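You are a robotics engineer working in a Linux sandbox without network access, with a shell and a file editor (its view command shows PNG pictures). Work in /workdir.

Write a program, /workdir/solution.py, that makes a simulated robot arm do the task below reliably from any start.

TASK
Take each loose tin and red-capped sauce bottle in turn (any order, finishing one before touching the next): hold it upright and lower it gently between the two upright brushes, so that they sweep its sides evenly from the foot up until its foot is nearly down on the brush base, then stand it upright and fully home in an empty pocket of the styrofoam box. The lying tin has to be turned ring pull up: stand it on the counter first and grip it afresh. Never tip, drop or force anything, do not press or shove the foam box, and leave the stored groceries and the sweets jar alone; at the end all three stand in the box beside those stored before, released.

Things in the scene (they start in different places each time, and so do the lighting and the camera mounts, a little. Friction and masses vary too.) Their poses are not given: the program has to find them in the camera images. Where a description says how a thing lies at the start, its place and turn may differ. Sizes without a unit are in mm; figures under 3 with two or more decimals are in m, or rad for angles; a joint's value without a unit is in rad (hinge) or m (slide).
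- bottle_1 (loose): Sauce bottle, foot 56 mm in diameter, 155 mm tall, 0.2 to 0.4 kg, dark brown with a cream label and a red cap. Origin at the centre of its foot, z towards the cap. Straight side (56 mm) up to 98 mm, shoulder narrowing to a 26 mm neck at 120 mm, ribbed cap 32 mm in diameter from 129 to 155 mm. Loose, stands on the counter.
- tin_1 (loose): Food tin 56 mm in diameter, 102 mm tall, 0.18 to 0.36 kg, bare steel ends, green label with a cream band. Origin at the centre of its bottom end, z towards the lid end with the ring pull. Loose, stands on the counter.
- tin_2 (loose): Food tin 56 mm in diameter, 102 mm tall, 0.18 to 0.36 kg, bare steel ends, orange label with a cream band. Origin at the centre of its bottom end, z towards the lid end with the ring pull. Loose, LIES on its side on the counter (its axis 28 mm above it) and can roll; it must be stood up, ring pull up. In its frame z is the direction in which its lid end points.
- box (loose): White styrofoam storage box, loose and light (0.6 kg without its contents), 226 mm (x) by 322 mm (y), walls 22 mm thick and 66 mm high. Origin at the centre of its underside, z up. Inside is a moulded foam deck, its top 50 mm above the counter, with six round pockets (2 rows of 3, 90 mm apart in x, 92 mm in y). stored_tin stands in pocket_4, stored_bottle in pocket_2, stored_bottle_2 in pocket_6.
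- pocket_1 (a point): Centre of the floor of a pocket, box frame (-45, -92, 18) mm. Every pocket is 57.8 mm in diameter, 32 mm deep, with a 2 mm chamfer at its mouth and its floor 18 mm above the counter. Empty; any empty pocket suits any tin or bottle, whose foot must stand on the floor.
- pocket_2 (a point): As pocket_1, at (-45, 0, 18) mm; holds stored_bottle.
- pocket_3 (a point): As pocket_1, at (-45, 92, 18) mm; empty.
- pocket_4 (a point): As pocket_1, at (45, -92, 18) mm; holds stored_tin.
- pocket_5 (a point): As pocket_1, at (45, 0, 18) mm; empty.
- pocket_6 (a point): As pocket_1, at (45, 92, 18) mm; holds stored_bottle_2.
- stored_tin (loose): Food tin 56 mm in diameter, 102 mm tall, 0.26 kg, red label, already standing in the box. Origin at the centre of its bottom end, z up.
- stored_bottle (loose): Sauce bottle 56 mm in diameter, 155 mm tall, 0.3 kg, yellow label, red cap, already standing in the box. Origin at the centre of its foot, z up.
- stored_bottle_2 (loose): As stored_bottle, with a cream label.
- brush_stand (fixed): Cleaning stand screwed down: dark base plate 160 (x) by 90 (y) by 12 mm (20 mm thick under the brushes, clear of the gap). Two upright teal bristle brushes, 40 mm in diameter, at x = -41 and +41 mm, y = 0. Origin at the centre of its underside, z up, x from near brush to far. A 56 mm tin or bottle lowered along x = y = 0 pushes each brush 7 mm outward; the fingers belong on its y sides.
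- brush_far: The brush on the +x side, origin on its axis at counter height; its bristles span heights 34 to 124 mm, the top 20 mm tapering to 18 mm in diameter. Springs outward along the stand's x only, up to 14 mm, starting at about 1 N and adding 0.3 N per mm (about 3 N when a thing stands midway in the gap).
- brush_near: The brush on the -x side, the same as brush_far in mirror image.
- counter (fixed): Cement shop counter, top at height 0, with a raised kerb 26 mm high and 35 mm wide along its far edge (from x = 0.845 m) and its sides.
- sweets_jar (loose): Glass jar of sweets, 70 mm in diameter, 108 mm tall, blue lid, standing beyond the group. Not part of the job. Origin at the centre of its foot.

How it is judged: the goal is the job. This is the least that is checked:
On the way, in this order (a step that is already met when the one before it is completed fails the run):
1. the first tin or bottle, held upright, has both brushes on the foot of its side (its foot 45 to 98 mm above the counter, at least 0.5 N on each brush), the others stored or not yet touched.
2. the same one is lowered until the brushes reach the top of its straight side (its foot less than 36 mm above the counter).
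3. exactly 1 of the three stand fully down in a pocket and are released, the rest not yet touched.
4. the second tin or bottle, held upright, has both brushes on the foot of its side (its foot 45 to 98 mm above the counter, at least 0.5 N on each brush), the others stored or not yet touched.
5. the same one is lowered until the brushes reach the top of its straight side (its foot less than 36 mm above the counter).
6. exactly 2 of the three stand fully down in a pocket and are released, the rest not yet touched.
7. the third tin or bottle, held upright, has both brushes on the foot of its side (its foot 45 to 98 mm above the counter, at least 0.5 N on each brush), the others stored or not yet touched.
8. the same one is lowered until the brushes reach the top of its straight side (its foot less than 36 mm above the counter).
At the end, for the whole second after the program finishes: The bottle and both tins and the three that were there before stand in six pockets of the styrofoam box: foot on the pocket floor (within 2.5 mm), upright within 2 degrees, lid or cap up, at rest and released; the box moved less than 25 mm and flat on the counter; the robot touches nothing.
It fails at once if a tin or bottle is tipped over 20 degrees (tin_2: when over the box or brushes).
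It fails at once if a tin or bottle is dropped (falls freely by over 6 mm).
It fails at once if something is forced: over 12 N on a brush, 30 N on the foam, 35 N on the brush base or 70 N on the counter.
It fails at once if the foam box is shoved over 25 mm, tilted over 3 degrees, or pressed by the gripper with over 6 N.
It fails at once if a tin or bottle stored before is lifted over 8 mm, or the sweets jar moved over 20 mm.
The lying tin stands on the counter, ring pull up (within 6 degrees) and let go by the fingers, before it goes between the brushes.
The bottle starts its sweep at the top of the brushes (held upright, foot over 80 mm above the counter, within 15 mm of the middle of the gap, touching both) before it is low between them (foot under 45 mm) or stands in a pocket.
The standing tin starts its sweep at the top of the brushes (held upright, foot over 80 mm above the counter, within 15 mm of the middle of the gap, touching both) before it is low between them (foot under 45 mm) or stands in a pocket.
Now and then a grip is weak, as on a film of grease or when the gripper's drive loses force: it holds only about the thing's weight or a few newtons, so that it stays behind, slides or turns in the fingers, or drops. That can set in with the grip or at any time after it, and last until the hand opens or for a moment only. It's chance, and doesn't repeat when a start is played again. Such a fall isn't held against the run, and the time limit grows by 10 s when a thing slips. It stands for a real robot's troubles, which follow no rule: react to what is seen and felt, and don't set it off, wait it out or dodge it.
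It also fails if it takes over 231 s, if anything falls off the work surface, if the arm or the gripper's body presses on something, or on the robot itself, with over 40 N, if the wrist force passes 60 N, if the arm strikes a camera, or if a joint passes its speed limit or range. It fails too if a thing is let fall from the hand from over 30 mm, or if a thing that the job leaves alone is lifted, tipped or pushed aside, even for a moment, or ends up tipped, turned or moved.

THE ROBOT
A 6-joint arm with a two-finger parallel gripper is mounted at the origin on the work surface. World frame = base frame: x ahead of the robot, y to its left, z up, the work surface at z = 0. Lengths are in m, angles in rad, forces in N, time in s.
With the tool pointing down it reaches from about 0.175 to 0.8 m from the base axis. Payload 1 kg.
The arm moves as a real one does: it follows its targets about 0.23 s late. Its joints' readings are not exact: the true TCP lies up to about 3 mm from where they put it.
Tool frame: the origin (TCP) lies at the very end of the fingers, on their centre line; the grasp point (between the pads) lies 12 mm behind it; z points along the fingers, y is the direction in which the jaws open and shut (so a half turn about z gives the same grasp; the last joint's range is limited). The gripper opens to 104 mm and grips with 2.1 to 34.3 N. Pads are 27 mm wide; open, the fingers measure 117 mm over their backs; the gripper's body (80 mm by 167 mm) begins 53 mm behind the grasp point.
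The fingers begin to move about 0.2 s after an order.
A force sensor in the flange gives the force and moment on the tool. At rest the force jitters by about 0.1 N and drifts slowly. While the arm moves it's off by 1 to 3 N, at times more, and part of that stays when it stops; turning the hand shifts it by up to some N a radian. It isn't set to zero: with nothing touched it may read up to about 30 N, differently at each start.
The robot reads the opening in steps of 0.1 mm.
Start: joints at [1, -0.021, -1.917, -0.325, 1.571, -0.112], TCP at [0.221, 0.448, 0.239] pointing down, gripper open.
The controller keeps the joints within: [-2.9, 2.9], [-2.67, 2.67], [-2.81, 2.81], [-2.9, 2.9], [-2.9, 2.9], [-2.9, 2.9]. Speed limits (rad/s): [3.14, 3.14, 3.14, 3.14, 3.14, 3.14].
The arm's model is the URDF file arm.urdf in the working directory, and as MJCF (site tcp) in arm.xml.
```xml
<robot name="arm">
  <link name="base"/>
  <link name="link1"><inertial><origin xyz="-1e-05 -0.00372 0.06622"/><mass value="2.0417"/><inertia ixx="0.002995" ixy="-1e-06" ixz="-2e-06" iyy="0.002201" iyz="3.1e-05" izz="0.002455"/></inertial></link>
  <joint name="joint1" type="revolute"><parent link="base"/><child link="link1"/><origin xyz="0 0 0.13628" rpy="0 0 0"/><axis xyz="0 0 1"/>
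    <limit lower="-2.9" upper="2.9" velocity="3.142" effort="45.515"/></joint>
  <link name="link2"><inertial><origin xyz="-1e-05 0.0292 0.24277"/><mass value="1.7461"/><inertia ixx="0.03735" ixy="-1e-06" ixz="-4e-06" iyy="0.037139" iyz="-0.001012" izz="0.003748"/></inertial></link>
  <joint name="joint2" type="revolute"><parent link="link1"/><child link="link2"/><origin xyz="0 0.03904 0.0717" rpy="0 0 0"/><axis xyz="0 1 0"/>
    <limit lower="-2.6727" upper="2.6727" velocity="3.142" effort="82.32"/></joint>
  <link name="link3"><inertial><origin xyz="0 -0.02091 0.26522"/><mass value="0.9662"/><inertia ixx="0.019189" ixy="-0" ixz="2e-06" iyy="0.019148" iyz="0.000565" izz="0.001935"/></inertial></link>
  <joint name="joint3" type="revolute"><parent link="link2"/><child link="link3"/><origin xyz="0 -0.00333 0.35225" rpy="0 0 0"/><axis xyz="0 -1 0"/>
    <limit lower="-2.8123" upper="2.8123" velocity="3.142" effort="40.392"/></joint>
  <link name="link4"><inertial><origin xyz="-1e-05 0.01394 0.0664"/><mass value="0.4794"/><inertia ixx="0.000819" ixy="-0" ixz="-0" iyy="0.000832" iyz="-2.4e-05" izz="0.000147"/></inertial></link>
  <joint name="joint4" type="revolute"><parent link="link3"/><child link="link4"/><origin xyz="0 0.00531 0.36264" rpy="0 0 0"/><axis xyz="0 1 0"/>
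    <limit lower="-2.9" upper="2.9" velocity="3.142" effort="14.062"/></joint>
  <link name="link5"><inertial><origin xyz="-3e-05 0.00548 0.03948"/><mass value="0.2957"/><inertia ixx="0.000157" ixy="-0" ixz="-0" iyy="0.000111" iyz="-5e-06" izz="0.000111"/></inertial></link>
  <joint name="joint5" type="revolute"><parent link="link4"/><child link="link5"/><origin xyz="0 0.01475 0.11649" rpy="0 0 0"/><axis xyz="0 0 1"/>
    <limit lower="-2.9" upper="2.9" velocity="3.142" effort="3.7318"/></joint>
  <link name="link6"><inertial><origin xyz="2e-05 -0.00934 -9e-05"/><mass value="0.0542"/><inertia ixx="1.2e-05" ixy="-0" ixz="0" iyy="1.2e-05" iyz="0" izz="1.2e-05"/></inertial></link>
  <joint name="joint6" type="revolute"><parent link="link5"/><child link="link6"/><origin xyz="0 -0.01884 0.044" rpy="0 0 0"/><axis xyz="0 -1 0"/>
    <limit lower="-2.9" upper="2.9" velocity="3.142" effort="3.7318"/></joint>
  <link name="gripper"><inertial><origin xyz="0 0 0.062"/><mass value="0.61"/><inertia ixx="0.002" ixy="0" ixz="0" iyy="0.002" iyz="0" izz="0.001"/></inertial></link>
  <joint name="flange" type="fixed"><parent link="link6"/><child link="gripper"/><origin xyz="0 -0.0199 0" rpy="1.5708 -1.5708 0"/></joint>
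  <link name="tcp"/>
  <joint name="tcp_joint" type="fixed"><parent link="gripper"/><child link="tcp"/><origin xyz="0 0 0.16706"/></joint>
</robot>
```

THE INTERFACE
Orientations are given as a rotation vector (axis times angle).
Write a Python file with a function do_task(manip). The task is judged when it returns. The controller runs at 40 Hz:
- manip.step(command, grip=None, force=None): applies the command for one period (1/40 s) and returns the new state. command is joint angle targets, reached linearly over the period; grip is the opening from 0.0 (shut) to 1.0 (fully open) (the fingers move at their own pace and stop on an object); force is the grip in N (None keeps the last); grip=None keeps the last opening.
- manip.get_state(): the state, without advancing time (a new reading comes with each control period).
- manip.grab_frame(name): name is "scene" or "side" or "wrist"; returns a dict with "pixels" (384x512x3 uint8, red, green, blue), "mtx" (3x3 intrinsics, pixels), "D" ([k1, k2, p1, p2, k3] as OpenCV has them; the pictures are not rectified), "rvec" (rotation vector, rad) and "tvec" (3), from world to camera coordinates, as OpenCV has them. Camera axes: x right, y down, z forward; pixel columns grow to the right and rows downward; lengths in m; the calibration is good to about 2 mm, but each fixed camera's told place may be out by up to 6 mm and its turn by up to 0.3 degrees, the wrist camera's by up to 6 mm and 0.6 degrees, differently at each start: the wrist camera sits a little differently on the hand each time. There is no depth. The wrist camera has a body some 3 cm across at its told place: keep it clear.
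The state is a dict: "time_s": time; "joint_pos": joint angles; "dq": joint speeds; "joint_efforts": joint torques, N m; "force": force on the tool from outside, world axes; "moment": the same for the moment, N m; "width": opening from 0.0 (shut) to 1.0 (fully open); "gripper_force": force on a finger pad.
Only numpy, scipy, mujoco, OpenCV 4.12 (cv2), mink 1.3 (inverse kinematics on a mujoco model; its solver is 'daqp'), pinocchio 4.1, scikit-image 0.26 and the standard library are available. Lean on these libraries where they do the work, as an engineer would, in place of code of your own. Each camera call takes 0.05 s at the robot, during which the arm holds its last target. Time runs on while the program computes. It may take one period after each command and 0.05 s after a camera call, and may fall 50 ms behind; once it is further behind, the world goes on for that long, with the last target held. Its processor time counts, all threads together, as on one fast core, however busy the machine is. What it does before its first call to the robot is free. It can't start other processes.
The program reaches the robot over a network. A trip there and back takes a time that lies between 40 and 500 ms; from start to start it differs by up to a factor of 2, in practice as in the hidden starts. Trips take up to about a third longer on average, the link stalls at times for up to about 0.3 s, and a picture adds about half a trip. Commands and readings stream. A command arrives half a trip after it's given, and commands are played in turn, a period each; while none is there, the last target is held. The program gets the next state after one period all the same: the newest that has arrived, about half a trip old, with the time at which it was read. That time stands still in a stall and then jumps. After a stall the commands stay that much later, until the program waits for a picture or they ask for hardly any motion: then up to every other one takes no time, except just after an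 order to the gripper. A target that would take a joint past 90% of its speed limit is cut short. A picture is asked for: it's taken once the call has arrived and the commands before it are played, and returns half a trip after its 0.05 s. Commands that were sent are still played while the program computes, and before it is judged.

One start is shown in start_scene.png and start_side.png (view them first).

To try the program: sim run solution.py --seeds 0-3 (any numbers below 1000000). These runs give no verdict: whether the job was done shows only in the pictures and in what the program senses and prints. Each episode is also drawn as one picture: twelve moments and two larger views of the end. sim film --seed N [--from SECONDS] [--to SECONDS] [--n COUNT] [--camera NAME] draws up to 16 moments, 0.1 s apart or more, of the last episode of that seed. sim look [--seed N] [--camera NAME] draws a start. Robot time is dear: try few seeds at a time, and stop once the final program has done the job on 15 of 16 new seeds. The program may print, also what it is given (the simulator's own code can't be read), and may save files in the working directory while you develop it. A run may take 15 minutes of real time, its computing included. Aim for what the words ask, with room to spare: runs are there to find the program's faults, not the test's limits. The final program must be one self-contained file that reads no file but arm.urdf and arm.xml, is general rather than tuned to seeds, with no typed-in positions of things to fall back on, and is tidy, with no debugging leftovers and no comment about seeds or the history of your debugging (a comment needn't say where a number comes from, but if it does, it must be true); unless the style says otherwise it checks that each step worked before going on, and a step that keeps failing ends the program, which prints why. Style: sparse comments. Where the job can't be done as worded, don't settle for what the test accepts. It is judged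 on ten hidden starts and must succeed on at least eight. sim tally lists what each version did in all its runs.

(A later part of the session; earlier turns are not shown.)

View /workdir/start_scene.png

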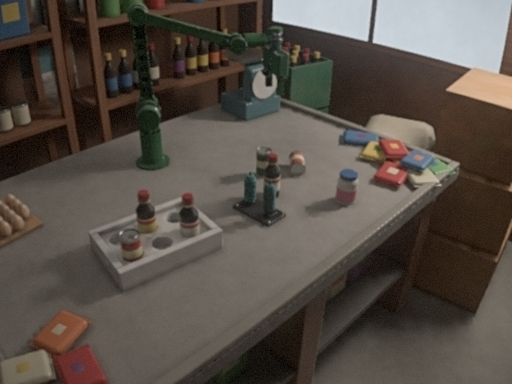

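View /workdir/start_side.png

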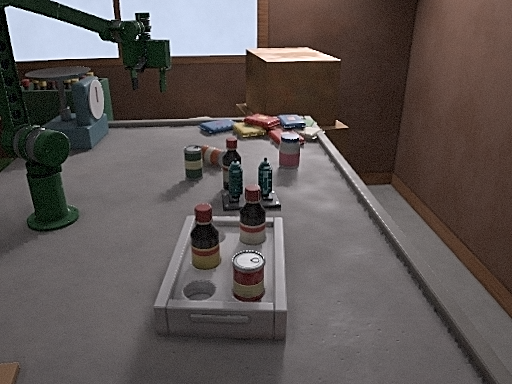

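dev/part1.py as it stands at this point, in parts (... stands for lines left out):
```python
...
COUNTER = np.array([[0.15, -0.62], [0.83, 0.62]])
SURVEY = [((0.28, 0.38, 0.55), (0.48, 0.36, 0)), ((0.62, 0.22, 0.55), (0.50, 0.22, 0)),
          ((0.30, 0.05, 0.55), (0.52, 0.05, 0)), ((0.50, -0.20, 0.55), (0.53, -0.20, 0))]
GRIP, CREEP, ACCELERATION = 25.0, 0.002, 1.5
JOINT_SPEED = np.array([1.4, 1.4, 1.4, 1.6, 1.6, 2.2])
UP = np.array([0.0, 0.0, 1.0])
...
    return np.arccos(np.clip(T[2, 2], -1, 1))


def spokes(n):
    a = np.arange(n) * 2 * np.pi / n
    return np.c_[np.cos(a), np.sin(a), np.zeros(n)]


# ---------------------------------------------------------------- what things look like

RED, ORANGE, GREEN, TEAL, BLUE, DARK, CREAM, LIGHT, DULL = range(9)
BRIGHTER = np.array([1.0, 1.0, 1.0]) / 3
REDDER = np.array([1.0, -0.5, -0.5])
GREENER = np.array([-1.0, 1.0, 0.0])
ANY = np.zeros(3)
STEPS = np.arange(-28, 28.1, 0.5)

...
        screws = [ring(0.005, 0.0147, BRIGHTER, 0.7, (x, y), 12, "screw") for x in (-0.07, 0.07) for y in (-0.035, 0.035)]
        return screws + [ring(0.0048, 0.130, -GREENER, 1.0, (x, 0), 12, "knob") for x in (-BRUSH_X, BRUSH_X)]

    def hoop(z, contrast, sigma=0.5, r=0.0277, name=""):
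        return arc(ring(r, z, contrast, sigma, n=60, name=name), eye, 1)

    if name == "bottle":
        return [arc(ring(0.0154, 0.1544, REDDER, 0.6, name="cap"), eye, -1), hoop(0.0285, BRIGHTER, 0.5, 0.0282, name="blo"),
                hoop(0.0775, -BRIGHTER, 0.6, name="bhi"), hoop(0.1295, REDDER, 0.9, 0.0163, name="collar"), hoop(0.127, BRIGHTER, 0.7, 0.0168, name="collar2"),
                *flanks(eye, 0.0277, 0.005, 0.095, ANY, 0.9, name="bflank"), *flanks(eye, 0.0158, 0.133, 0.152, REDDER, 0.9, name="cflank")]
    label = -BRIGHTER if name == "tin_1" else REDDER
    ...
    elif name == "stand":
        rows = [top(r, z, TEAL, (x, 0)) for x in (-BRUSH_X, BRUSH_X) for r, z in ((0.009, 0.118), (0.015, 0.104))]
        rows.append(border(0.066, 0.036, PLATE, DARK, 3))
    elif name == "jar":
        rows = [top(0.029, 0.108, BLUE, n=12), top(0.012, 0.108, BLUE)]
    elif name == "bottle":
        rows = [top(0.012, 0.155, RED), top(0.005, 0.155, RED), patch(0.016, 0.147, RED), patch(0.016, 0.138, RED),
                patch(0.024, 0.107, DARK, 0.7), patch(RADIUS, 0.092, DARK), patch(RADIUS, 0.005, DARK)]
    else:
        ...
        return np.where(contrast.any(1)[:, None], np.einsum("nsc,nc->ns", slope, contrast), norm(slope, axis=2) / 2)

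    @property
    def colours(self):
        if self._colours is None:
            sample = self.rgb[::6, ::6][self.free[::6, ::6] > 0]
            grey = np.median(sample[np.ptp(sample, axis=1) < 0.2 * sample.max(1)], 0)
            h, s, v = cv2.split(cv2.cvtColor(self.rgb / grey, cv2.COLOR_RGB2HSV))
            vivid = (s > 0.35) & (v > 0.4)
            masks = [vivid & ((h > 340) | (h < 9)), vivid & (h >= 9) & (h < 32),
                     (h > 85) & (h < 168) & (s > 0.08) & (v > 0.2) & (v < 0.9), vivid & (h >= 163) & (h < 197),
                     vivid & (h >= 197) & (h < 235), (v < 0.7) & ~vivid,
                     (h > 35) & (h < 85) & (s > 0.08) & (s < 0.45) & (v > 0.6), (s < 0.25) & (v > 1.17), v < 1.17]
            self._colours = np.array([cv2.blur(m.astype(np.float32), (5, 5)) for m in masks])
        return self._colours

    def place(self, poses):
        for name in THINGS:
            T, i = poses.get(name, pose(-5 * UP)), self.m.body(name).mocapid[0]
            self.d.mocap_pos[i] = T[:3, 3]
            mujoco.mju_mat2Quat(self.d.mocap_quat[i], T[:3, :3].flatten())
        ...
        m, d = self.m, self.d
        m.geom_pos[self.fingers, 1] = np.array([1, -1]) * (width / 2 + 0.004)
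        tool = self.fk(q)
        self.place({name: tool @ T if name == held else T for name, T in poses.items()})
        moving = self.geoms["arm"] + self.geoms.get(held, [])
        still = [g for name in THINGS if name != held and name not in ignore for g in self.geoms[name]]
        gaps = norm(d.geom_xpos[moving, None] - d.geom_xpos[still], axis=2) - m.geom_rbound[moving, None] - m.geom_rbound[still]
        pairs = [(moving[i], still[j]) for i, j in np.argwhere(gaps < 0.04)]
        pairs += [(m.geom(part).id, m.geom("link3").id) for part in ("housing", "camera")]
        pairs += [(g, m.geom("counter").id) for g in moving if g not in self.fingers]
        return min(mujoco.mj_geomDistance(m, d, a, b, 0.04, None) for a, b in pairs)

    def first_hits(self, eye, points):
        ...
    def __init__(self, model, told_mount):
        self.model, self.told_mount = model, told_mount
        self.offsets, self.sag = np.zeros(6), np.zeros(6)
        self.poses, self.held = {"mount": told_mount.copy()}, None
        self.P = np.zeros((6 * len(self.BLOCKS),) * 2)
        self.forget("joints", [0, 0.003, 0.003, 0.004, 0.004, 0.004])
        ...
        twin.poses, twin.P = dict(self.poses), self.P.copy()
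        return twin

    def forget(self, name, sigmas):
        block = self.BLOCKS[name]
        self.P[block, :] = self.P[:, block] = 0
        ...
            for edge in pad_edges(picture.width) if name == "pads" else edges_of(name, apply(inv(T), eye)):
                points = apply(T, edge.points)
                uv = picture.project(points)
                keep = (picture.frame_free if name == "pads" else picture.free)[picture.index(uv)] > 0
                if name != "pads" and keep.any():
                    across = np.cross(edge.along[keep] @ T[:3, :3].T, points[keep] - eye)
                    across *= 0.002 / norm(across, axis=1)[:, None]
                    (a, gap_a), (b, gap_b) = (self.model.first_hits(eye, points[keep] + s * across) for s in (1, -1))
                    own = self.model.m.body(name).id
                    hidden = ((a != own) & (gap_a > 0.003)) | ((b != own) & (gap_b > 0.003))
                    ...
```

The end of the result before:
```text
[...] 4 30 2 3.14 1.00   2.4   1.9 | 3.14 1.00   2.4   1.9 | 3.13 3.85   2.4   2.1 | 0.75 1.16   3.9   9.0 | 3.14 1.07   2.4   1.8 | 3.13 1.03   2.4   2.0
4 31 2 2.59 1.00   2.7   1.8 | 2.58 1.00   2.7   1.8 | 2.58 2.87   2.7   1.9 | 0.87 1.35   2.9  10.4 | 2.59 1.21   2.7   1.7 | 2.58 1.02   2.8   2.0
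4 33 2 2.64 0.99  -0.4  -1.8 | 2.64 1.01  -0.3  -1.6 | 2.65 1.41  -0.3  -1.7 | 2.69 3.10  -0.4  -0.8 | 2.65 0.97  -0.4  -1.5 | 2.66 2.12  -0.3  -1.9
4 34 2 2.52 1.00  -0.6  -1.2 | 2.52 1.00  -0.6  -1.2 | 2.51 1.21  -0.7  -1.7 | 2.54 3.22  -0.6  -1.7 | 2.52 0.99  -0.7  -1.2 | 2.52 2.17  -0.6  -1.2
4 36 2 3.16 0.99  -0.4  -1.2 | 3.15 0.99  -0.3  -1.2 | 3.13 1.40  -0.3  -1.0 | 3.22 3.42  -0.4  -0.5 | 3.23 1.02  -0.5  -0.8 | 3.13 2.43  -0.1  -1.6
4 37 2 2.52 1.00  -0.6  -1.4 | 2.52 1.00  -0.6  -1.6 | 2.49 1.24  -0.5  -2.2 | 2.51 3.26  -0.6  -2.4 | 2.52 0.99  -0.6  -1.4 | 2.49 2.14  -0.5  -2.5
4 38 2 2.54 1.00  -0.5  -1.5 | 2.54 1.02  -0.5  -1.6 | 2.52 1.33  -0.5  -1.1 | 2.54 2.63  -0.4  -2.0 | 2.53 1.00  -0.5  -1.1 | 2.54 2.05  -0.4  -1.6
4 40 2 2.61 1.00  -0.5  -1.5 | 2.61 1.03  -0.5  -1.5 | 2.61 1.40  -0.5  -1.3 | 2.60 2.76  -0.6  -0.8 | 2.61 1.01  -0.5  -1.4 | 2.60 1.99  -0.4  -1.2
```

```bash
cd /workdir; python - <<'E'
s=open('dev/part1.py').read()
def rep(a,b):
    global s
    assert a in s,a; s=s.replace(a,b)
rep('hoop(0.1295, REDDER, 0.9, 0.0163, name="collar"), hoop(0.127, BRIGHTER, 0.7, 0.0168,','hoop(0.130, REDDER, 1.0, 0.0163, name="collar"), hoop(0.127, BRIGHTER, 0.8, 0.0175,')
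rep("vivid = (s > 0.35) & (v > 0.4)","vivid, tinted = (s > 0.3) & (v > 0.4), (s > 0.2) & (v > 0.3)")
rep("(v < 0.9), vivid & (h >= 163)","(v < 0.9), tinted & (h >= 163)")
rep("vivid & (h >= 197) & (h < 235)","tinted & (h >= 197) & (h < 240) & (v > 0.6)")
rep("(s < 0.25) & (v > 1.17), v < 1.17]","(s < 0.25) & (v > 1.17), (s < 0.2) & (v < 1.17)]")
rep("top(0.012, 0.108, BLUE)]","top(0.012, 0.108, BLUE), top(0.05, 0.108, DULL)]")
rep('''    def hoop(z''','''    if name == "jar":
        return [arc(ring(0.035, 0.108, BLUER, 1.5, name="jar"), eye, -1)]

    def hoop(z''')
rep("ANY = np.zeros(3)","BLUER = np.array([-1.0, 0.0, 1.0])\nANY = np.zeros(3)")
rep('''                keep = (picture.frame_free if name == "pads" else picture.free)[picture.index(uv)] > 0
''','''                keep = (picture.frame_free if name == "pads" else picture.free)[picture.index(uv)] > 0
                if name == "box":
                    for number in self.filled:
                        keep &= norm((edge.points - POCKETS[number])[:, :2], axis=1) > 0.035
''')
rep('self.poses, self.held = {"mount": told_mount.copy()}, None','self.poses, self.held, self.filled = {"mount": told_mount.copy()}, None, set()')
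rep("GRIP, CREEP, ACCELERATION = 25.0, 0.002, 1.5","GRIP, ACCELERATION = 25.0, 1.5")
rep('''    @property
    def colours(self):''','''    def shows_ring_pull(self, tin):
        """Whether the top of a standing tin has thin dark lines on it."""
        grid = np.mgrid[-0.026:0.026:0.0005, -0.026:0.026:0.0005, 0.1004:0.1005].squeeze().T
        top = cv2.remap(self.rgb.mean(2), self.project(apply(tin, grid)).astype(np.float32), None, cv2.INTER_LINEAR)
        lines = top < 0.75 * cv2.morphologyEx(top, cv2.MORPH_CLOSE, np.ones((9, 9)))
        print("  ring", lines[norm(grid[..., :2], axis=2) < 0.019].mean())
        return lines[norm(grid[..., :2], axis=2) < 0.019].mean() > 0.012

    @property
    def colours(self):''')
open('dev/part1.py','w').write(s)

s=open('dev/part2.py').read()
a=s.index("class Robot:"); head=s[:a]
open('dev/part2.py','w').write(head+'''class Robot:
    """Moves the arm by the tracker's picture of the world. Joint angles here are corrected for their offsets."""

    def __init__(self, manip):
        self.manip, self.model = manip, Model()
        self.states = deque([manip.get_state()], maxlen=8)
        self.command = np.array(self.state["joint_pos"])
        self.opening, self.grasp_width, self.wary = OPENING, None, False
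        frame = manip.grab_frame("wrist")
        self.tracker = Tracker(self.model, inv(self.model.fk(self.command)) @ Picture(frame, OPENING).told)
        self.first_picture = self.develop(frame)

    @property
    def state(self):
        return self.states[-1]

    @property
    def q(self):
        return self.command + self.tracker.offsets

    @property
    def target(self):
        return self.model.fk(self.q)

    @property
    def actual(self):
        return self.model.fk(self.state["joint_pos"] + self.tracker.offsets)

    @property
    def width(self):
        return self.state["width"] * OPENING

    def mean(self, reading, n=8):
        return np.mean([state[reading] for state in list(self.states)[-n:]], 0)

    def step(self, q=None, **grip):
        if q is not None:
            self.command = q - self.tracker.offsets
        self.states.append(self.manip.step(self.command, **grip))

    def grip_fault(self):
        if self.grasp_width and self.width < self.grasp_width - 0.005:
            return "it slipped out of the fingers"
        if self.grasp_width and self.wary and self.mean("gripper_force", 4) < GRIP / 2:
            return "the grip went weak"

    def play(self, path, limit=None):
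        """Follow a joint path; stop at a change in force over `limit`, and brake at a fault in the grip."""
        base = self.mean("force")
        for i, q in enumerate(path):
            self.step(q)
            if limit and norm(self.mean("force", 3) - base) > limit:
                self.step(self.state["joint_pos"] + self.tracker.offsets)
                raise Failure("the hand met resistance")
            fault = self.grip_fault()
            if fault:
                for at in i + np.cumsum(np.linspace(1, 0, 12)):
                    self.step(np.array([np.interp(at, range(len(path)), joint) for joint in path.T]))
                raise Failure(fault)

    def wait(self, seconds):
        self.play(np.tile(self.q, (round(seconds / DT), 1)))

    def settle(self):
        """Wait until the readings show the arm at rest near its target."""
        calm = 0
        for i in range(80):
            self.step()
            near = norm(self.actual[:3, 3] - self.target[:3, 3]) < 0.0006 + 0.00005 * i
            calm = calm + 1 if near and np.abs(self.state["dq"]).max() < 0.01 else 0
            if calm >= 8:
                return

    def grip(self, opening, wait=True):
        """Move the fingers and wait until they stand still."""
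        self.grasp_width, self.opening = None, opening
        start = self.width
        self.step(grip=opening / OPENING, force=GRIP)
        for i in range(120 * wait):
            self.step()
            old = self.states[0]
            moved = abs(self.width - start) > 0.002 or abs(opening - start) < 0.003
            if moved and i > 8 and self.state["time_s"] - old["time_s"] > 0.1 and abs(self.state["width"] - old["width"]) < 0.003:
                return

    def develop(self, frame):
        picture = Picture(frame, self.width)
        picture.q = self.model.ik(picture.told @ inv(self.tracker.told_mount), self.command)
        self.tracker.aim(picture)
        return picture

    def look(self):
        self.wait(0.5)
        frame = self.manip.grab_frame("wrist")
        self.wait(DT)
        return self.develop(frame)

    def clearance(self, qs, ignore=(), width=None, poses=None, held=None):
        width = width or self.grasp_width or self.opening
        return min(self.model.clearance(q, width, poses or self.tracker.poses, held or self.tracker.held, ignore) for q in qs)

    def straight(self, q, T, n):
        """n + 1 joint vectors that take the tool straight from q to T, or None."""
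        if q is None:
            return None
        start, qs = self.model.fk(q), [q]
        for u in np.arange(1, n + 1) / n:
            qs.append(self.model.ik(between(start, T, u), qs[-1]))
            if qs[-1] is None or not self.model.allowed(qs[-1]):
                return None
        return np.array(qs)

    def line_to(self, T):
        start = self.target
        turn = Rotation.from_matrix(T[:3, :3] @ start[:3, :3].T).magnitude()
        qs = self.straight(self.q, T, 2 + int(norm(T[:3, 3] - start[:3, 3]) / 0.025 + turn / 0.15))
        if qs is None:
            raise Failure("a straight move leaves the arm's reach")
        return qs

    def timed(self, qs, speed):
        """A smooth timing of a joint path, with `speed` as the tool's top speed."""
        length = norm(np.diff([self.model.fk(q)[:3, 3] for q in qs], axis=0), axis=1).sum()
        turns = np.abs(np.diff(qs, axis=0)).max(0) * (len(qs) - 1)
        seconds = max(0.3, 1.875 * length / speed, np.sqrt(5.8 * length / ACCELERATION), 1.875 * (turns / JOINT_SPEED).max())
        return CubicSpline(np.linspace(0, 1, len(qs)), qs)(eased(int(np.ceil(seconds / DT))))

    def move(self, T, speed=0.3, limit=None):
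        self.play(self.timed(self.line_to(T), speed), limit)

    def back_off(self, distance):
        self.move(self.target @ pose(-distance * UP), 0.2)

    def travel(self, T):
        """Go to T by the lowest route that clears everything."""
        start = self.target
        for level in min(start[2, 3], T[2, 3]) + np.arange(0, 0.4, 0.02):
            A, B = (raised(X, max(level - X[2, 3], 0)) for X in (start, T))
            a, b = self.model.ik(A, self.q), self.model.reach(B)
            if a is None or b is None:
                continue
            qs = np.linspace(a, b, 4 + int(norm(B[:3, 3] - A[:3, 3]) / 0.02 + np.abs(b - a).max() / 0.2))
            if all(self.clearance([q]) > 0.018 for q in qs):
                if A[2, 3] > start[2, 3] + 1e-4:
                    self.move(A)
                    self.wait(0.15)
                self.play(self.timed(qs, 0.45 if self.tracker.held else 0.8))
                if B[2, 3] > T[2, 3] + 1e-4:
                    self.wait(0.15)
                    self.move(T, 0.2)
                return
        raise Failure("there is no clear route")

    def view(self, eye, spot, yaw=0.0):
        """A picture from `eye` of `spot`, with the top of the picture towards `yaw`."""
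        z = np.subtract(spot, eye) / norm(np.subtract(spot, eye))
        x = np.cross(z, (np.cos(yaw), np.sin(yaw), 0))
        camera = pose(eye)
        camera[:3, :3] = np.c_[x / norm(x), np.cross(z, x / norm(x)), z]
        self.travel(camera @ inv(self.tracker.poses["mount"]))
        return self.look()

    def probe(self, depth, speed):
        """Creep down by `depth`. At a contact, stop, ease off and return the change in force and moment."""
        self.settle()
        start, force, moment = self.target, self.mean("force"), self.mean("moment")
        qs = self.line_to(raised(start, -depth))
        path = CubicSpline(np.linspace(0, 1, len(qs)), qs)(np.linspace(0, 1, round(depth / speed / DT)))
        for q in (*path, *[path[-1]] * 24):
            self.step(q)
            if (self.mean("force", 3) - force)[2] > TOUCH:
                for _ in range(8):
                    self.step()
                felt = self.mean("force") - force, self.mean("moment") - moment
                if felt[0][2] > TOUCH:
                    self.move(raised(start, self.actual[2, 3] - start[2, 3]))
                    return felt
        return None


# ---------------------------------------------------------------- the job

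class Job:
    def __init__(self, manip):
        self.robot = Robot(manip)
        self.tracker, self.model = self.robot.tracker, self.robot.model
        self.poses, self.swept = self.tracker.poses, set()

    def run(self):
        self.survey()
        # The tall bottle is in the hand's way, and the lying tin needs the most room.
        for name in ("bottle", "tin_1", "tin_2"):
            self.handle(name)
        print("All three are swept and stand in the box.")

    def handle(self, name):
        for attempt in range(ATTEMPTS):
            try:
                if attempt:
                    self.let_go(name)
                    if self.find_again(name):
                        return
                if lean(self.poses[name]) > 0.5:
                    self.stand_up(name)
                self.pick(name)
                if name not in self.swept:
                    self.sweep(name)
                return self.store(name)
            except Failure as failure:
                print(f"{name} at {self.robot.state['time_s']:.0f} s: {failure}")
        raise Failure(f"{name} could not be stored in {ATTEMPTS} attempts")

    # ------------------------------------------------------------ finding things

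    def room(self, points, names):
        """How far points are from the footprints of the named things."""
        gaps = np.full(len(points), np.inf)
        for name in set(names) & set(self.poses):
            T = self.poses[name]
            if name in ("box", "stand"):
                half = (0.113, 0.161) if name == "box" else (0.08, 0.045)
                gap = norm(np.maximum(np.abs(apply(inv(T), points)[:, :2]) - half, 0), axis=1)
            else:
                axis = apply(T, np.outer(np.linspace(0, HEIGHT.get(name, 0), 5), UP))
                gap = norm(points[:, None, :2] - axis[:, :2], axis=2).min(1) - 0.035
            gaps = np.minimum(gaps, gap)
        return gaps

    def free_spots(self, name, near):
        spots = np.mgrid[0.3:0.7:0.02, -0.44:0.45:0.02, 0:1].reshape(3, -1).T
        spots = spots[(self.room(spots, set(THINGS) - {name}) > 0.085) & (norm(spots, axis=1) < 0.66)]
        return spots[np.argsort(norm(spots - near, axis=1))]

    def free_pockets(self):
        """The empty pockets; first comes one that leaves little room for the hand, to suit the tall bottle."""
        return [number for number in (3, 1, 5) if number not in self.tracker.filled]

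    def pocket(self, number):
        return self.poses["box"] @ pose(POCKETS[number])

    def scan(self, mirrored=False):
        """Slanting views of the work area, from its near and far sides in turn."""
        return [self.robot.view((0.9 - x if mirrored else x, y, 0.55), (0.5, y, 0)) for x, y in SURVEY]

    def spot(self, name, pictures, attitudes=(False,)):
        """Place a thing by its colours, standing (False) or lying (True). Returns whether it was seen."""
        for picture in pictures:
            self.tracker.aim(picture)
        others = ["box", "stand"] if name in HEIGHT else ["box"] * (name != "box")
        T, score, share = max((search(name, pictures, lying, lambda p: self.room(p, others) > 0) for lying in attitudes),
                              key=lambda found: found[1])
        print("  spot", name, T[:3, 3], "%.1f %.1f %.2f" % (lean(T), score, share))
        seen = score > 1.5 and share > 0.45
        if seen:
            self.tracker.put(name, T, 0.006, 0.05 if lean(T) > 0.5 or name in ("box", "stand") else 0)
        return seen

    def fit(self, picture, name, *others):
        trial = self.tracker.fork()
        if trial.update(picture, [name, *others])[name] < 0.55:
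            raise Failure(f"the outline of {name} is not as expected")
        self.tracker.adopt(trial)

    def survey(self):
        robot = self.robot
        first, pictures = robot.first_picture, self.scan()

        def find(name):
            attitudes = (name == "tin_2",)
            if not self.spot(name, pictures, attitudes):
                pictures.extend(self.scan(mirrored=True))
                if not self.spot(name, pictures, attitudes):
                    raise Failure(f"{name} is not to be seen")

        self.fit(max([first, *pictures], key=lambda p: self.tracker.fork().update(p, ["pads"])["pads"]), "pads")
        find("box")
        middle = self.poses["box"][:3, 3]
        # Two views with the hand turned between them tell the camera's mount from the box's place.
        for turn in (-0.6, 1.5):
            self.fit(robot.view(middle + 0.46 * UP, middle, heading(middle) + turn), "box", "pads")
        for name in ("stand", "jar", *HEIGHT):
            find(name)
        middle = self.poses["stand"][:3, 3]
        self.fit(robot.view(middle + 0.42 * UP, middle), "stand")

    def find_again(self, name):
        """Find a thing that was dropped or put aside. Returns whether it is already stored."""
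        robot, tracker = self.robot, self.tracker
        last = self.poses.pop(name, pose((*robot.target[:2, 3], 0)))[:3, 3] * [1, 1, 0]
        last *= np.clip(norm(last), 0.35, 0.62) / norm(last)
        side = np.cross(UP, last) / norm(last)
        pictures = [robot.view(last + 0.48 * UP + s * 0.12 * side, last, heading(last)) for s in (1, -1)]
        places = {number: self.pocket(number) for number in self.free_pockets()}
        places[None] = self.poses["stand"] @ pose(PLATE * UP)
        for number, T in places.items():
            trial = tracker.fork()
            trial.put(name, T, 0.003)
            trial.loosen(name, [0, 0, 0.002, 0, 0, 0])
            if min(trial.update(picture, [name])[name] for picture in pictures) > 0.65:
                self.poses[name] = trial.poses[name]
                return number is not None and name in self.swept and self.confirm_stored(name, number)
        if self.spot(name, pictures, (False, True)) or self.spot(name, pictures + self.scan(), (False, True)):
            return False
        raise Failure("it is not to be seen on the counter, between the brushes or in a pocket")

    def confirm_stored(self, name, number):
        error = (self.poses[name] - self.pocket(number))[:3, 3]
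        print("  stored", error * 1e3)
        if norm(error[:2]) > 0.003 or abs(error[2]) > 0.004:
            return False
        self.tracker.put(name, self.pocket(number), 0.001)
        self.tracker.filled.add(number)
        return True

    # ------------------------------------------------------------ the thing in the hand

    def take(self, name, grasp, width):
        """Go in, close the fingers, which bring the thing to their middle, and lift it a little."""
        robot, tracker = self.robot, self.tracker
        robot.move(grasp @ pose(-0.05 * UP))
        robot.move(grasp, 0.1, limit=10)
        robot.settle()
        T = inv(robot.actual) @ self.poses[name]
        robot.grip(0.0)
        if abs(robot.width - width) > 0.004:
            raise Failure("the fingers did not close on it")
        axis = T[:3, 2] * [1, 0, 1] / norm(T[::2, 2])
        self.poses[name] = nudged(T, (0, -T[1, 3], 0), np.cross(T[:3, 2], axis))
        tracker.held, robot.grasp_width, robot.wary = name, robot.width, True
        tracker.forget(name, np.zeros(6))
        robot.wait(0.1)
        robot.move(raised(robot.target, 0.01), 0.04)
        self.check_hold(name)

    def see_hold(self, picture, name):
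        """The held thing's pose in the hand as a picture shows it, or None."""
        def attempt(T, slide, turn):
            trial = self.tracker.fork()
            trial.poses[name] = T
            trial.let_slip(slide, turn)
            return trial.update(picture, [name])[name], trial.score, trial.poses[name]

        T = self.poses[name]
        close, wide = attempt(T, 0.0015, 0.01), attempt(T, 0.009, 0.06)
        best = wide if wide[1] > 1.13 * close[1] else close
        print("  hold %.1f %.2f %.2f %.2f" % (self.robot.state["time_s"], best[0], best[1], wide[1] / close[1]), (inv(T) @ best[2])[:3, 3] * 1e3, end=" ")
        if best[0] < 0.6:
            pads = pose(-0.012 * UP)
            starts = [pads @ pose(pitch=turn) @ inv(pads) @ T @ pose(-slide * UP)
                      for turn in np.arange(-6, 7) * 0.15 for slide in (0, 0.016)]
            best = max([best] + [attempt(start, 0.006, 0.06) for start in starts], key=lambda found: found[0])
        return best[2] if best[0] >= 0.6 else None

    def check_hold(self, name, *landmarks):
        """Look at the held thing, and at the landmarks under it. Returns its pose in the world."""
        picture, before = self.robot.look(), self.poses[name]
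        seen = self.see_hold(picture, name)
        if seen is None:
            raise Failure("it is not seen in the hand")
        change, square = inv(before) @ seen, before[2, 2] < -0.95
        if abs(change[2, 3]) > (0.0028 if square else 0.004) or norm(change[:2, 3]) > (0.0016 if square else 0.004):
            self.poses[name] = seen
            if self.robot.wary or lean(self.robot.target @ seen) > 0.06:
                raise Failure("it moved in the fingers")
        if landmarks:
            self.fit(picture, *landmarks)
        print()
        return self.tracker.tool(picture.q) @ self.poses[name]

    def holding_at(self, name, foot, yaw):
        """The tool pose, with its x towards `yaw`, that has the held thing upright with its foot at `foot`."""
        tool = pointing_down(foot, yaw)
        tool = nudged(tool, turn=rotation_between((tool @ self.poses[name])[:3, 2], UP))
        return nudged(tool, foot - (tool @ self.poses[name])[:3, 3])

    def best_yaw(self, tool_at, room, enough):
        """The yaw for `tool_at(yaw)` that leaves enough room, or else the most, and takes little turning."""
        options = []
        for yaw in heading(self.poses["box"][:3, 0]) + np.arange(24) * np.pi / 12:
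            q = self.model.reach(tool_at(yaw))
            if q is not None and (gap := room(q)) > 0.003:
                options.append((min(gap, enough) - 0.0005 * (abs(q[5] - self.robot.q[5]) + abs(q[5])), yaw))
        if not options:
            raise Failure("there is no room for the hand")
        return max(options)[1]

    def release(self, name, opening, distance):
        robot = self.robot
        if self.tracker.held:
            self.poses[name], self.tracker.held = robot.actual @ self.poses[name], None
        robot.grip(opening)
        if robot.width < opening - 0.004:
            raise Failure("the fingers did not open")
        robot.back_off(distance)
        robot.grip(OPENING, wait=False)

    def set_down(self, name, floor, doubt):
        """Turn the held thing to stand or lie, whichever is nearer, and lower it until it is felt on the floor."""
        robot, tool = self.robot, self.robot.target

        def lowered(tool):
            T = tool @ self.poses[name]
            return raised(tool, floor - T[2, 3] - min(HEIGHT[name] * T[2, 2], 0) + RADIUS * np.sin(lean(T)))

        axis = (tool @ self.poses[name])[:3, 2]
        end = lowered(nudged(tool, turn=rotation_between(axis, UP if axis[2] > 0.6 else axis * [1, 1, 0])))
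        path = robot.straight(robot.q, end, 3)
        if path is None or robot.clearance(path, poses={**self.poses, name: NOWHERE}) < 0.004:
            end = lowered(tool)
        start = min(doubt, max(tool[2, 3] - end[2, 3], 0))
        robot.move(raised(end, start), 0.1)
        felt = robot.probe(start + 0.004, 0.003 + doubt / 5)
        print("  down", (robot.target - end)[2, 3] * 1e3, felt)
        return felt

    def let_go(self, name):
        """After a fault: put down safely whatever is still in the hand, and draw the hand back."""
        robot, tracker = self.robot, self.tracker
        robot.wary = False
        if not tracker.held or robot.grip_fault():
            if tracker.held:
                self.poses[name], tracker.held, robot.grasp_width = robot.target @ self.poses[name], None, None
            if robot.target[2, 3] < 0.25:
                self.release(name, min(robot.width + 0.016, OPENING), 0.08)
            self.poses[name] = pose((*self.poses.get(name, robot.target)[:2, 3], -1))
            return robot.grip(OPENING)
        T, floor = robot.target @ self.poses[name], 0.0
        if norm((T - self.poses["stand"])[:2, 3]) < 0.012 and T[2, 3] < 0.11:
            floor = PLATE
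        elif self.room(T[None, :3, 3], set(THINGS) - {name})[0] < 0.06 and T[2, 3] > (0.015 if lean(T) < 0.5 else 0.05):
            spot = self.free_spots(name, T[:3, 3])[0]
            yaw = self.best_yaw(lambda yaw: self.holding_at(name, spot, yaw),
                                lambda q: robot.clearance([q], width=OPENING, poses={**self.poses, name: NOWHERE}), 0.025)
            robot.travel(self.holding_at(name, spot + 0.04 * UP, yaw))
        seen = self.see_hold(robot.look(), name)
        if seen is not None:
            self.poses[name] = seen
        self.set_down(name, floor, 0.006 if seen is not None else 0.03)
        self.release(name, robot.width + 0.02, 0.08)

    # ------------------------------------------------------------ the steps

    def pick(self, name):
        robot = self.robot
        depth, width = (0.024, 0.032) if name == "bottle" else (0.032, 2 * RADIUS)

        def grasp(yaw):
            return pointing_down(self.poses[name][:3, 3] + (HEIGHT[name] - depth) * UP, yaw)

        yaw = self.best_yaw(grasp, lambda q: robot.clearance([q], [name], width + 0.024), 0.025)
        robot.travel(raised(grasp(yaw), depth + 0.06))
        # The second look is from squarely above it, should the first have been well off.
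        for _ in range(2):
            expected = self.poses[name]
            self.tracker.put(name, expected, 0.005)
            picture = robot.look()
            self.fit(picture, name)
            if norm((self.poses[name] - expected)[:3, 3]) < 0.006:
                break
            robot.move(raised(grasp(yaw), depth + 0.06))
        if name != "bottle" and not picture.shows_ring_pull(self.poses[name]):
            raise Failure("its ring pull is not on top")
        robot.grip(width + 0.024, wait=False)
        self.take(name, grasp(yaw), width)

    def sweep(self, name):
        robot, stand = self.robot, self.poses["stand"]
        yaw = heading(stand[:3, 0] * np.sign(stand[:3, 0] @ stand[:3, 3]))

        def at(height):
            return self.holding_at(name, self.poses["stand"][:3, 3] + height * UP, yaw)

        robot.travel(at(0.155))
        self.check_hold(name, "stand")
        robot.move(at(0.13), 0.1)
        robot.move(at(0.023), 0.06, limit=12)
        if self.check_hold(name)[2, 3] > 0.028:
            raise Failure("it did not get down between the brushes")
        self.swept.add(name)
        robot.move(at(0.155), 0.12, limit=15)
        self.check_hold(name)

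    def align(self, name, number, offset):
        """Bring the foot just above a pocket's mouth, by looking. Returns its height."""
        robot = self.robot
        for _ in range(4):
            T = self.check_hold(name, "box")
            error = self.pocket(number)[:3, 3] + offset + (DECK + 0.004 - POCKETS[number][2]) * UP - T[:3, 3]
            print("  error", error * 1e3)
            tool = nudged(robot.target, turn=rotation_between(T[:3, 2], UP) * (lean(T) > 0.008))
            robot.move(nudged(tool, error + ((robot.target - tool) @ self.poses[name])[:3, 3]), 0.1)
            if norm(error[:2]) < 0.0004 and abs(error[2]) < 0.003:
                return
        raise Failure("it does not stay lined up with the pocket")

    def store(self, name):
        robot, number = self.robot, self.free_pockets()[0]
        opening, floor = robot.grasp_width + 0.016, POCKETS[number][2]

        def at(yaw, height):
            return self.holding_at(name, self.pocket(number)[:3, 3] + (height - floor) * UP, yaw)

        yaw = self.best_yaw(lambda yaw: at(yaw, floor),
                            lambda q: robot.clearance([q], width=opening, poses={**self.poses, name: NOWHERE}), 0.015)
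        robot.travel(at(yaw, DECK + 0.045))
        # From here the pocket is the nearest place to put it, also with a weak grip.
        robot.wary = False
        self.tracker.loosen("box", [0.001, 0.001, 0, 0, 0, 0.003])
        self.check_hold(name, "box")
        robot.move(at(yaw, DECK + 0.004), 0.1)
        offset = np.zeros(3)
        for _ in range(5):
            self.align(name, number, offset)
            hover = robot.target
            felt = robot.probe(0.014, 0.006)
            if felt is None:
                break
            # The foot caught on the rim: its moment points to the side with room.
            flange_to_foot = hover[:3, :3] @ (self.poses[name][:3, 3] + 0.167 * UP)
            away = np.cross(felt[1] - np.cross(flange_to_foot, felt[0]), UP)
            offset = offset / 2 + 0.0008 * away / norm(away)
            print(f"{name} caught on the pocket's rim; trying again", felt, offset * 1e3)
            robot.move(hover, 0.05)
            self.tracker.loosen("box", [0.001, 0.001, 0, 0, 0, 0.003])
        else:
            raise Failure("it keeps catching on the pocket's rim")
        seat = raised(hover, floor - DECK - 0.004)
        robot.move(raised(seat, 0.003), 0.025, limit=9)
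        felt = robot.probe(0.007, 0.0025)
        print("  seat", (robot.target - seat)[2, 3] * 1e3, felt)
        if robot.target[2, 3] - seat[2, 3] > 0.0025:
            raise Failure("it jammed short of the pocket's floor")
        self.release(name, opening, 0.1)
        self.tracker.put(name, self.pocket(number), 0.001)
        self.tracker.loosen(name, [0, 0, 0.002, 0, 0, 0])
        robot.grip(OPENING)
        self.fit(robot.look(), name, "box")
        if not self.confirm_stored(name, number):
            raise Failure("it is not fully home")

    def stand_up(self, name):
        robot, tracker = self.robot, self.tracker
        middle = apply(self.poses[name], HEIGHT[name] / 2 * UP)
        picture = robot.view(middle + 0.32 * UP, middle, heading(middle))
        if not self.spot(name, [picture], (True,)):
            raise Failure("it no longer lies where it was")
        # A tin's band is off centre, towards the lid.
        ends, shares = (self.poses[name], self.poses[name] @ pose(HEIGHT[name] * UP, pitch=np.pi)), []
        for T in ends:
            trial = tracker.fork()
            trial.put(name, T, 0.004, 0.05)
            shares.append(trial.update(picture, [name])[name])
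        print("  ends", shares)
        if np.ptp(shares) < 0.08:
            raise Failure("its ends cannot be told apart")
        tracker.put(name, ends[np.argmax(shares)], 0.004, 0.05)
        self.fit(picture, name, "jar")

        in_hand, end = self.plan_standing(name)
        robot.travel(self.poses[name] @ inv(in_hand) @ pose(-0.08 * UP))
        tracker.loosen(name, [0.003, 0.003, 0, 0, 0, 0.02])
        self.fit(robot.look(), name)
        grasp = self.poses[name] @ inv(in_hand)
        robot.grip(SLANT_OPENING, wait=False)
        self.take(name, grasp, 2 * RADIUS)
        robot.move(raised(grasp, 0.06), 0.2)
        robot.move(raised(end, 0.03), 0.25)
        self.check_hold(name)
        if self.set_down(name, 0.0, 0.004) is None:
            raise Failure("the counter was not felt")
        self.release(name, SLANT_OPENING, 0.08)
        tracker.put(name, pose((*self.poses[name][:2, 3], 0)))

    def plan_standing(self, name):
        """A slanting grip on a lying thing (its pose in the tool frame), and a tool pose that stands it on a free spot."""
        robot, T = self.robot, self.poses[name]
        height, slants = (0.075, (0.35, 0.2)) if name == "bottle" else (0.064, (0.6, 0.35, 0.8))
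        axis, point = T[:3, 2], apply(T, height * UP)
        across, spots = np.cross(UP, axis), self.free_spots(name, point)
        # Rolling the hand about the thing's axis lifts its housing over a near neighbour.
        for margin, roll, slant, side in product((0.014, 0.006), (0, 0.15, -0.15, 0.3, -0.3), slants, (1, -1)):
            z = -np.cos(slant) * UP - np.sin(slant) * axis
            grasp = pose(point)
            grasp[:3, :3] = np.c_[np.cross(side * across, z), side * across, z]
            grasp = nudged(grasp, turn=roll * axis) @ pose((0.012 - 0.025 * abs(roll)) * UP)
            q = self.model.reach(grasp)
            approach = robot.straight(q, grasp @ pose(-0.08 * UP), 4)
            if approach is None or robot.clearance(approach, [name], SLANT_OPENING) < margin:
                continue
            in_hand, lifted = inv(grasp) @ T, self.model.ik(raised(grasp, 0.06), q)
            carrying = {**self.poses, name: in_hand}
            for spot, yaw in product(spots[:40:13], (0, 0.6, -0.6, 1.2, -1.2, 1.8, -1.8, 2.4, -2.4)):
                end = nudged(nudged(T, spot - T[:3, 3], -np.pi / 2 * across), turn=(yaw + roll) * UP) @ inv(in_hand)
                turn = robot.straight(lifted, raised(end, 0.03), 10)
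                if turn is None or robot.clearance(turn, [], 2 * RADIUS, carrying, name) < margin:
                    continue
                leave = robot.straight(self.model.ik(end, turn[-1]), end @ pose(-0.08 * UP), 2)
                if leave is not None and robot.clearance(leave, [name], OPENING) > 0.014:
                    print("  plan", margin, roll, slant, side, spot, yaw)
                    return in_hand, end
        raise Failure("there is no room to stand it up")


def do_task(manip):
    try:
        Job(manip).run()
    except Failure as failure:
        print("Gave up:", failure)
''')
s=open('dev/part1.py').read()
a=s.index("SURVEY = "); b=s.index("GRIP, ACC")
s=s[:a]+"SURVEY = [(0.28, 0.36), (0.62, 0.22), (0.30, 0.02), (0.50, -0.22)]\n"+s[b:]
rep("GRIP, ACCELERATION = 25.0, 1.5","GRIP, TOUCH, ACCELERATION, ATTEMPTS, SLANT_OPENING = 25.0, 3.5, 1.5, 5, 0.076")
rep('''def spokes(n):''','''def rotation_between(a, b):
    axis = np.cross(a, b)
    return axis * np.arctan2(norm(axis), a @ b) / max(norm(axis), 1e-12)


def spokes(n):''')
rep('''# ---------------------------------------------------------------- what things''','''NOWHERE = pose(-5 * UP)


# ---------------------------------------------------------------- what things''')
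rep("poses.get(name, pose(-5 * UP))","poses.get(name, NOWHERE)")
rep('''    def forget(self''','''    def adopt(self, twin):
        self.offsets, self.sag, self.P = twin.offsets, twin.sag, twin.P
        self.poses.update(twin.poses)

    def forget(self''')
rep('''        pairs += [(g, m.geom("counter").id) for g in moving if g not in self.fingers]
''','''        pairs += [(g, m.geom("counter").id) for g in moving if g not in self.fingers]
''')
rep('''        self.place({name: tool @ T if name == held else T for name, T in poses.items()})
        moving = self.geoms["arm"] + self.geoms.get(held, [])''','''        self.place({name: tool @ T if name == held else T for name, T in poses.items()})
        moving = self.geoms["arm"] + (self.geoms[held] if held and held not in ignore else [])''')
open('dev/part1.py','w').write(s)
s=open('dev/part2.py').read()
rep("robot.clearance(path, poses={**self.poses, name: NOWHERE})","robot.clearance(path, [name])")
rep("robot.clearance([q], width=OPENING, poses={**self.poses, name: NOWHERE})","robot.clearance([q], [name], OPENING)")
rep("robot.clearance([q], width=opening, poses={**self.poses, name: NOWHERE})","robot.clearance([q], [name], opening)")
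open('dev/part2.py','w').write(s)
E
cat > dev/plantest.py <<'E'
import sys,time; sys.path.insert(0,'dev')
from lib import *
import lib
job=Job.__new__(Job); r=Robot.__new__(Robot); r.model=job.model=Model(); r.tracker=job.tracker=Tracker(r.model,np.eye(4)); job.robot=r; job.poses=r.tracker.poses; r.grasp_width=None; r.opening=OPENING
rng=np.random.default_rng(1); out=[]; lib.print=lambda *a,**k: out.append(a[1:])
name=sys.argv[1]; dmin=float(sys.argv[2]); fails=0; ts=[]; low=[]
for i in range(150):
    while True:
        c=np.array([rng.uniform(.33,.62),rng.uniform(.15,.46),.028]); a=rng.uniform(-np.pi,np.pi)
        b=rng.uniform(-np.pi,np.pi); j=c*[1,1,0]+rng.uniform(dmin,.14)*np.array([np.cos(b),np.sin(b),0])
        job.poses.clear(); job.poses.update(box=pose((.53,-.2,0)),stand=pose((rng.uniform(.45,.61),rng.uniform(0,.19),0),rng.uniform(-.35,.35)),jar=pose(j))
        T=pose(c,a,np.pi/2)@pose(-HEIGHT[name]/2*UP); job.poses[name]=T
        if j[0]>.6 and job.room(c[None],['stand'])[0]>.065 and job.room(apply(T,np.outer([0,.05,.1],UP)),['jar']).min()>.045: break
    t=time.process_time()
    try:
        ih,end=job.plan_standing(name); g=T@inv(ih)
        low.append(apply(g,[(x,y,0) for x in(-.0135,.0135) for y in (-.0445,.0445)])[:,2].min())
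    except Failure: fails+=1; print('fail',c.round(2),round(a,2),apply(inv(T),j+.028*UP).round(3))
    ts.append(time.process_time()-t)
from collections import Counter
print(fails,'t',np.median(ts),max(ts),'lowest finger',min(low),Counter(o[:3] for o in out))
E
cat dev/part1.py dev/part2.py > dev/lib.py; python dev/plantest.py tin_2 .095; python dev/plantest.py bottle .11 | tail -8
```

```text
fail [0.61 0.37 0.03] 0.26 [ 0.    -0.102  0.042]
fail [0.5  0.43 0.03] 1.19 [ 0.    -0.091  0.088]
fail [0.58 0.19 0.03] 1.83 [ 0.    -0.076  0.136]
fail [0.59 0.34 0.03] -1.92 [0.   0.1  0.12]
fail [0.6  0.29 0.03] -2.37 [0.    0.081 0.13 ]
fail [0.55 0.36 0.03] 0.23 [ 0.    -0.091  0.109]
fail [0.61 0.27 0.03] -0.26 [ 0.    -0.084  0.097]
fail [0.59 0.21 0.03] -1.29 [0.    0.109 0.106]
fail [0.57 0.44 0.03] 1.05 [-0.    -0.097  0.064]
fail [0.55 0.42 0.03] -2.28 [-0.     0.092  0.077]
fail [0.52 0.43 0.03] 0.14 [0.    0.08  0.156]
fail [0.5  0.22 0.03] 0.22 [ 0.    -0.102  0.133]
fail [0.55 0.43 0.03] 0.96 [ 0.    -0.085  0.122]
fail [0.59 0.46 0.03] -0.8 [ 0.    -0.059  0.165]
fail [0.58 0.32 0.03] -0.43 [0.    0.088 0.131]
fail [0.54 0.37 0.03] 1.43 [ 0.    -0.095  0.117]
fail [0.6  0.24 0.03] -2.37 [0.    0.103 0.086]
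fail [0.56 0.28 0.03] -1.54 [-0.     0.096  0.123]
fail [0.6  0.29 0.03] -2.64 [-0.     0.114 -0.008]
fail [0.47 0.45 0.03] 1.04 [ 0.    -0.1    0.142]
fail [0.61 0.39 0.03] 0.46 [ 0.    -0.104  0.134]
fail [0.54 0.36 0.03] -1.51 [0.    0.076 0.162]
fail [0.5  0.36 0.03] -1.07 [0.    0.084 0.121]
fail [0.61 0.39 0.03] 0.81 [ 0.    -0.028  0.181]
fail [0.59 0.36 0.03] -1.61 [0.    0.058 0.169]
fail [0.48 0.43 0.03] -0.61 [0.    0.069 0.147]
fail [0.55 0.28 0.03] -1.26 [-0.     0.095  0.045]
fail [0.61 0.41 0.03] -2.33 [0.   0.1  0.11]
fail [0.5  0.25 0.03] -0.63 [0.    0.073 0.15 ]
fail [0.57 0.35 0.03] 0.23 [ 0.    -0.067  0.148]
fail [0.5  0.34 0.03] -1.4 [0.    0.102 0.083]
fail [0.61 0.26 0.03] 0.78 [ 0.    -0.094  0.088]
fail [0.48 0.39 0.03] 0.76 [ 0.    -0.08   0.145]
fail [0.59 0.17 0.03] 2.06 [ 0.    -0.092  0.152]
fail [0.62 0.23 0.03] -0.16 [0.    0.058 0.169]
fail [0.54 0.38 0.03] -1.6 [0.    0.106 0.124]
36 t 0.045489800000000136 0.22024391 lowest finger 0.0026024267001164454 Counter({(0.014, 0, 0.6): 56, (0.014, -0.3, 0.35): 9, (0.014, 0, 0.35): 7, (0.014, 0.3, 0.6): 6, (0.014, 0, 0.8): 5, (0.014, 0.3, 0.35): 5, (0.006, -0.3, 0.35): 4, (0.014, -0.15, 0.6): 4, (0.014, -0.3, 0.6): 4, (0.014, 0.15, 0.6): 3, (0.014, -0.15, 0.35): 3, (0.006, 0.3, 0.35): 2, (0.006, 0.3, 0.6): 1, (0.006, 0.15, 0.35): 1, (0.006, 0, 0.35): 1, (0.014, 0.3, 0.8): 1, (0.014, -0.3, 0.8): 1, (0.014, -0.15, 0.8): 1})
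fail [0.54 0.35 0.03] 0.88 [-0.    -0.075  0.17 ]
fail [0.54 0.34 0.03] -0.44 [0.    0.023 0.186]
fail [0.56 0.36 0.03] -0.87 [0.    0.004 0.188]
fail [0.5  0.36 0.03] -1.07 [0.    0.092 0.154]
fail [0.62 0.28 0.03] -0.33 [ 0.    -0.021  0.19 ]
fail [0.5  0.4  0.03] 0.78 [-0.    -0.077  0.161]
fail [0.61 0.41 0.03] -2.33 [0.    0.107 0.14 ]
23 t 0.0789971699999985 1.9735673990000002 lowest finger 0.006388606539650902 Counter({(0.014, 0, 0.35): 38, (0.014, -0.3, 0.35): 17, (0.014, 0.3, 0.35): 15, (0.014, -0.15, 0.35): 12, (0.014, 0.15, 0.35): 11, (0.006, 0, 0.35): 4, (0.006, 0.3, 0.2): 4, (0.006, 0.3, 0.35): 4, (0.006, 0.15, 0.2): 4, (0.014, 0, 0.2): 3, (0.006, -0.15, 0.2): 3, (0.014, 0.15, 0.2): 3, (0.006, 0, 0.2): 2, (0.006, -0.3, 0.35): 2, (0.006, -0.3, 0.2): 1, (0.006, -0.15, 0.35): 1, (0.014, 0.3, 0.2): 1, (0.014, -0.15, 0.2): 1, (0.014, -0.3, 0.2): 1})
```

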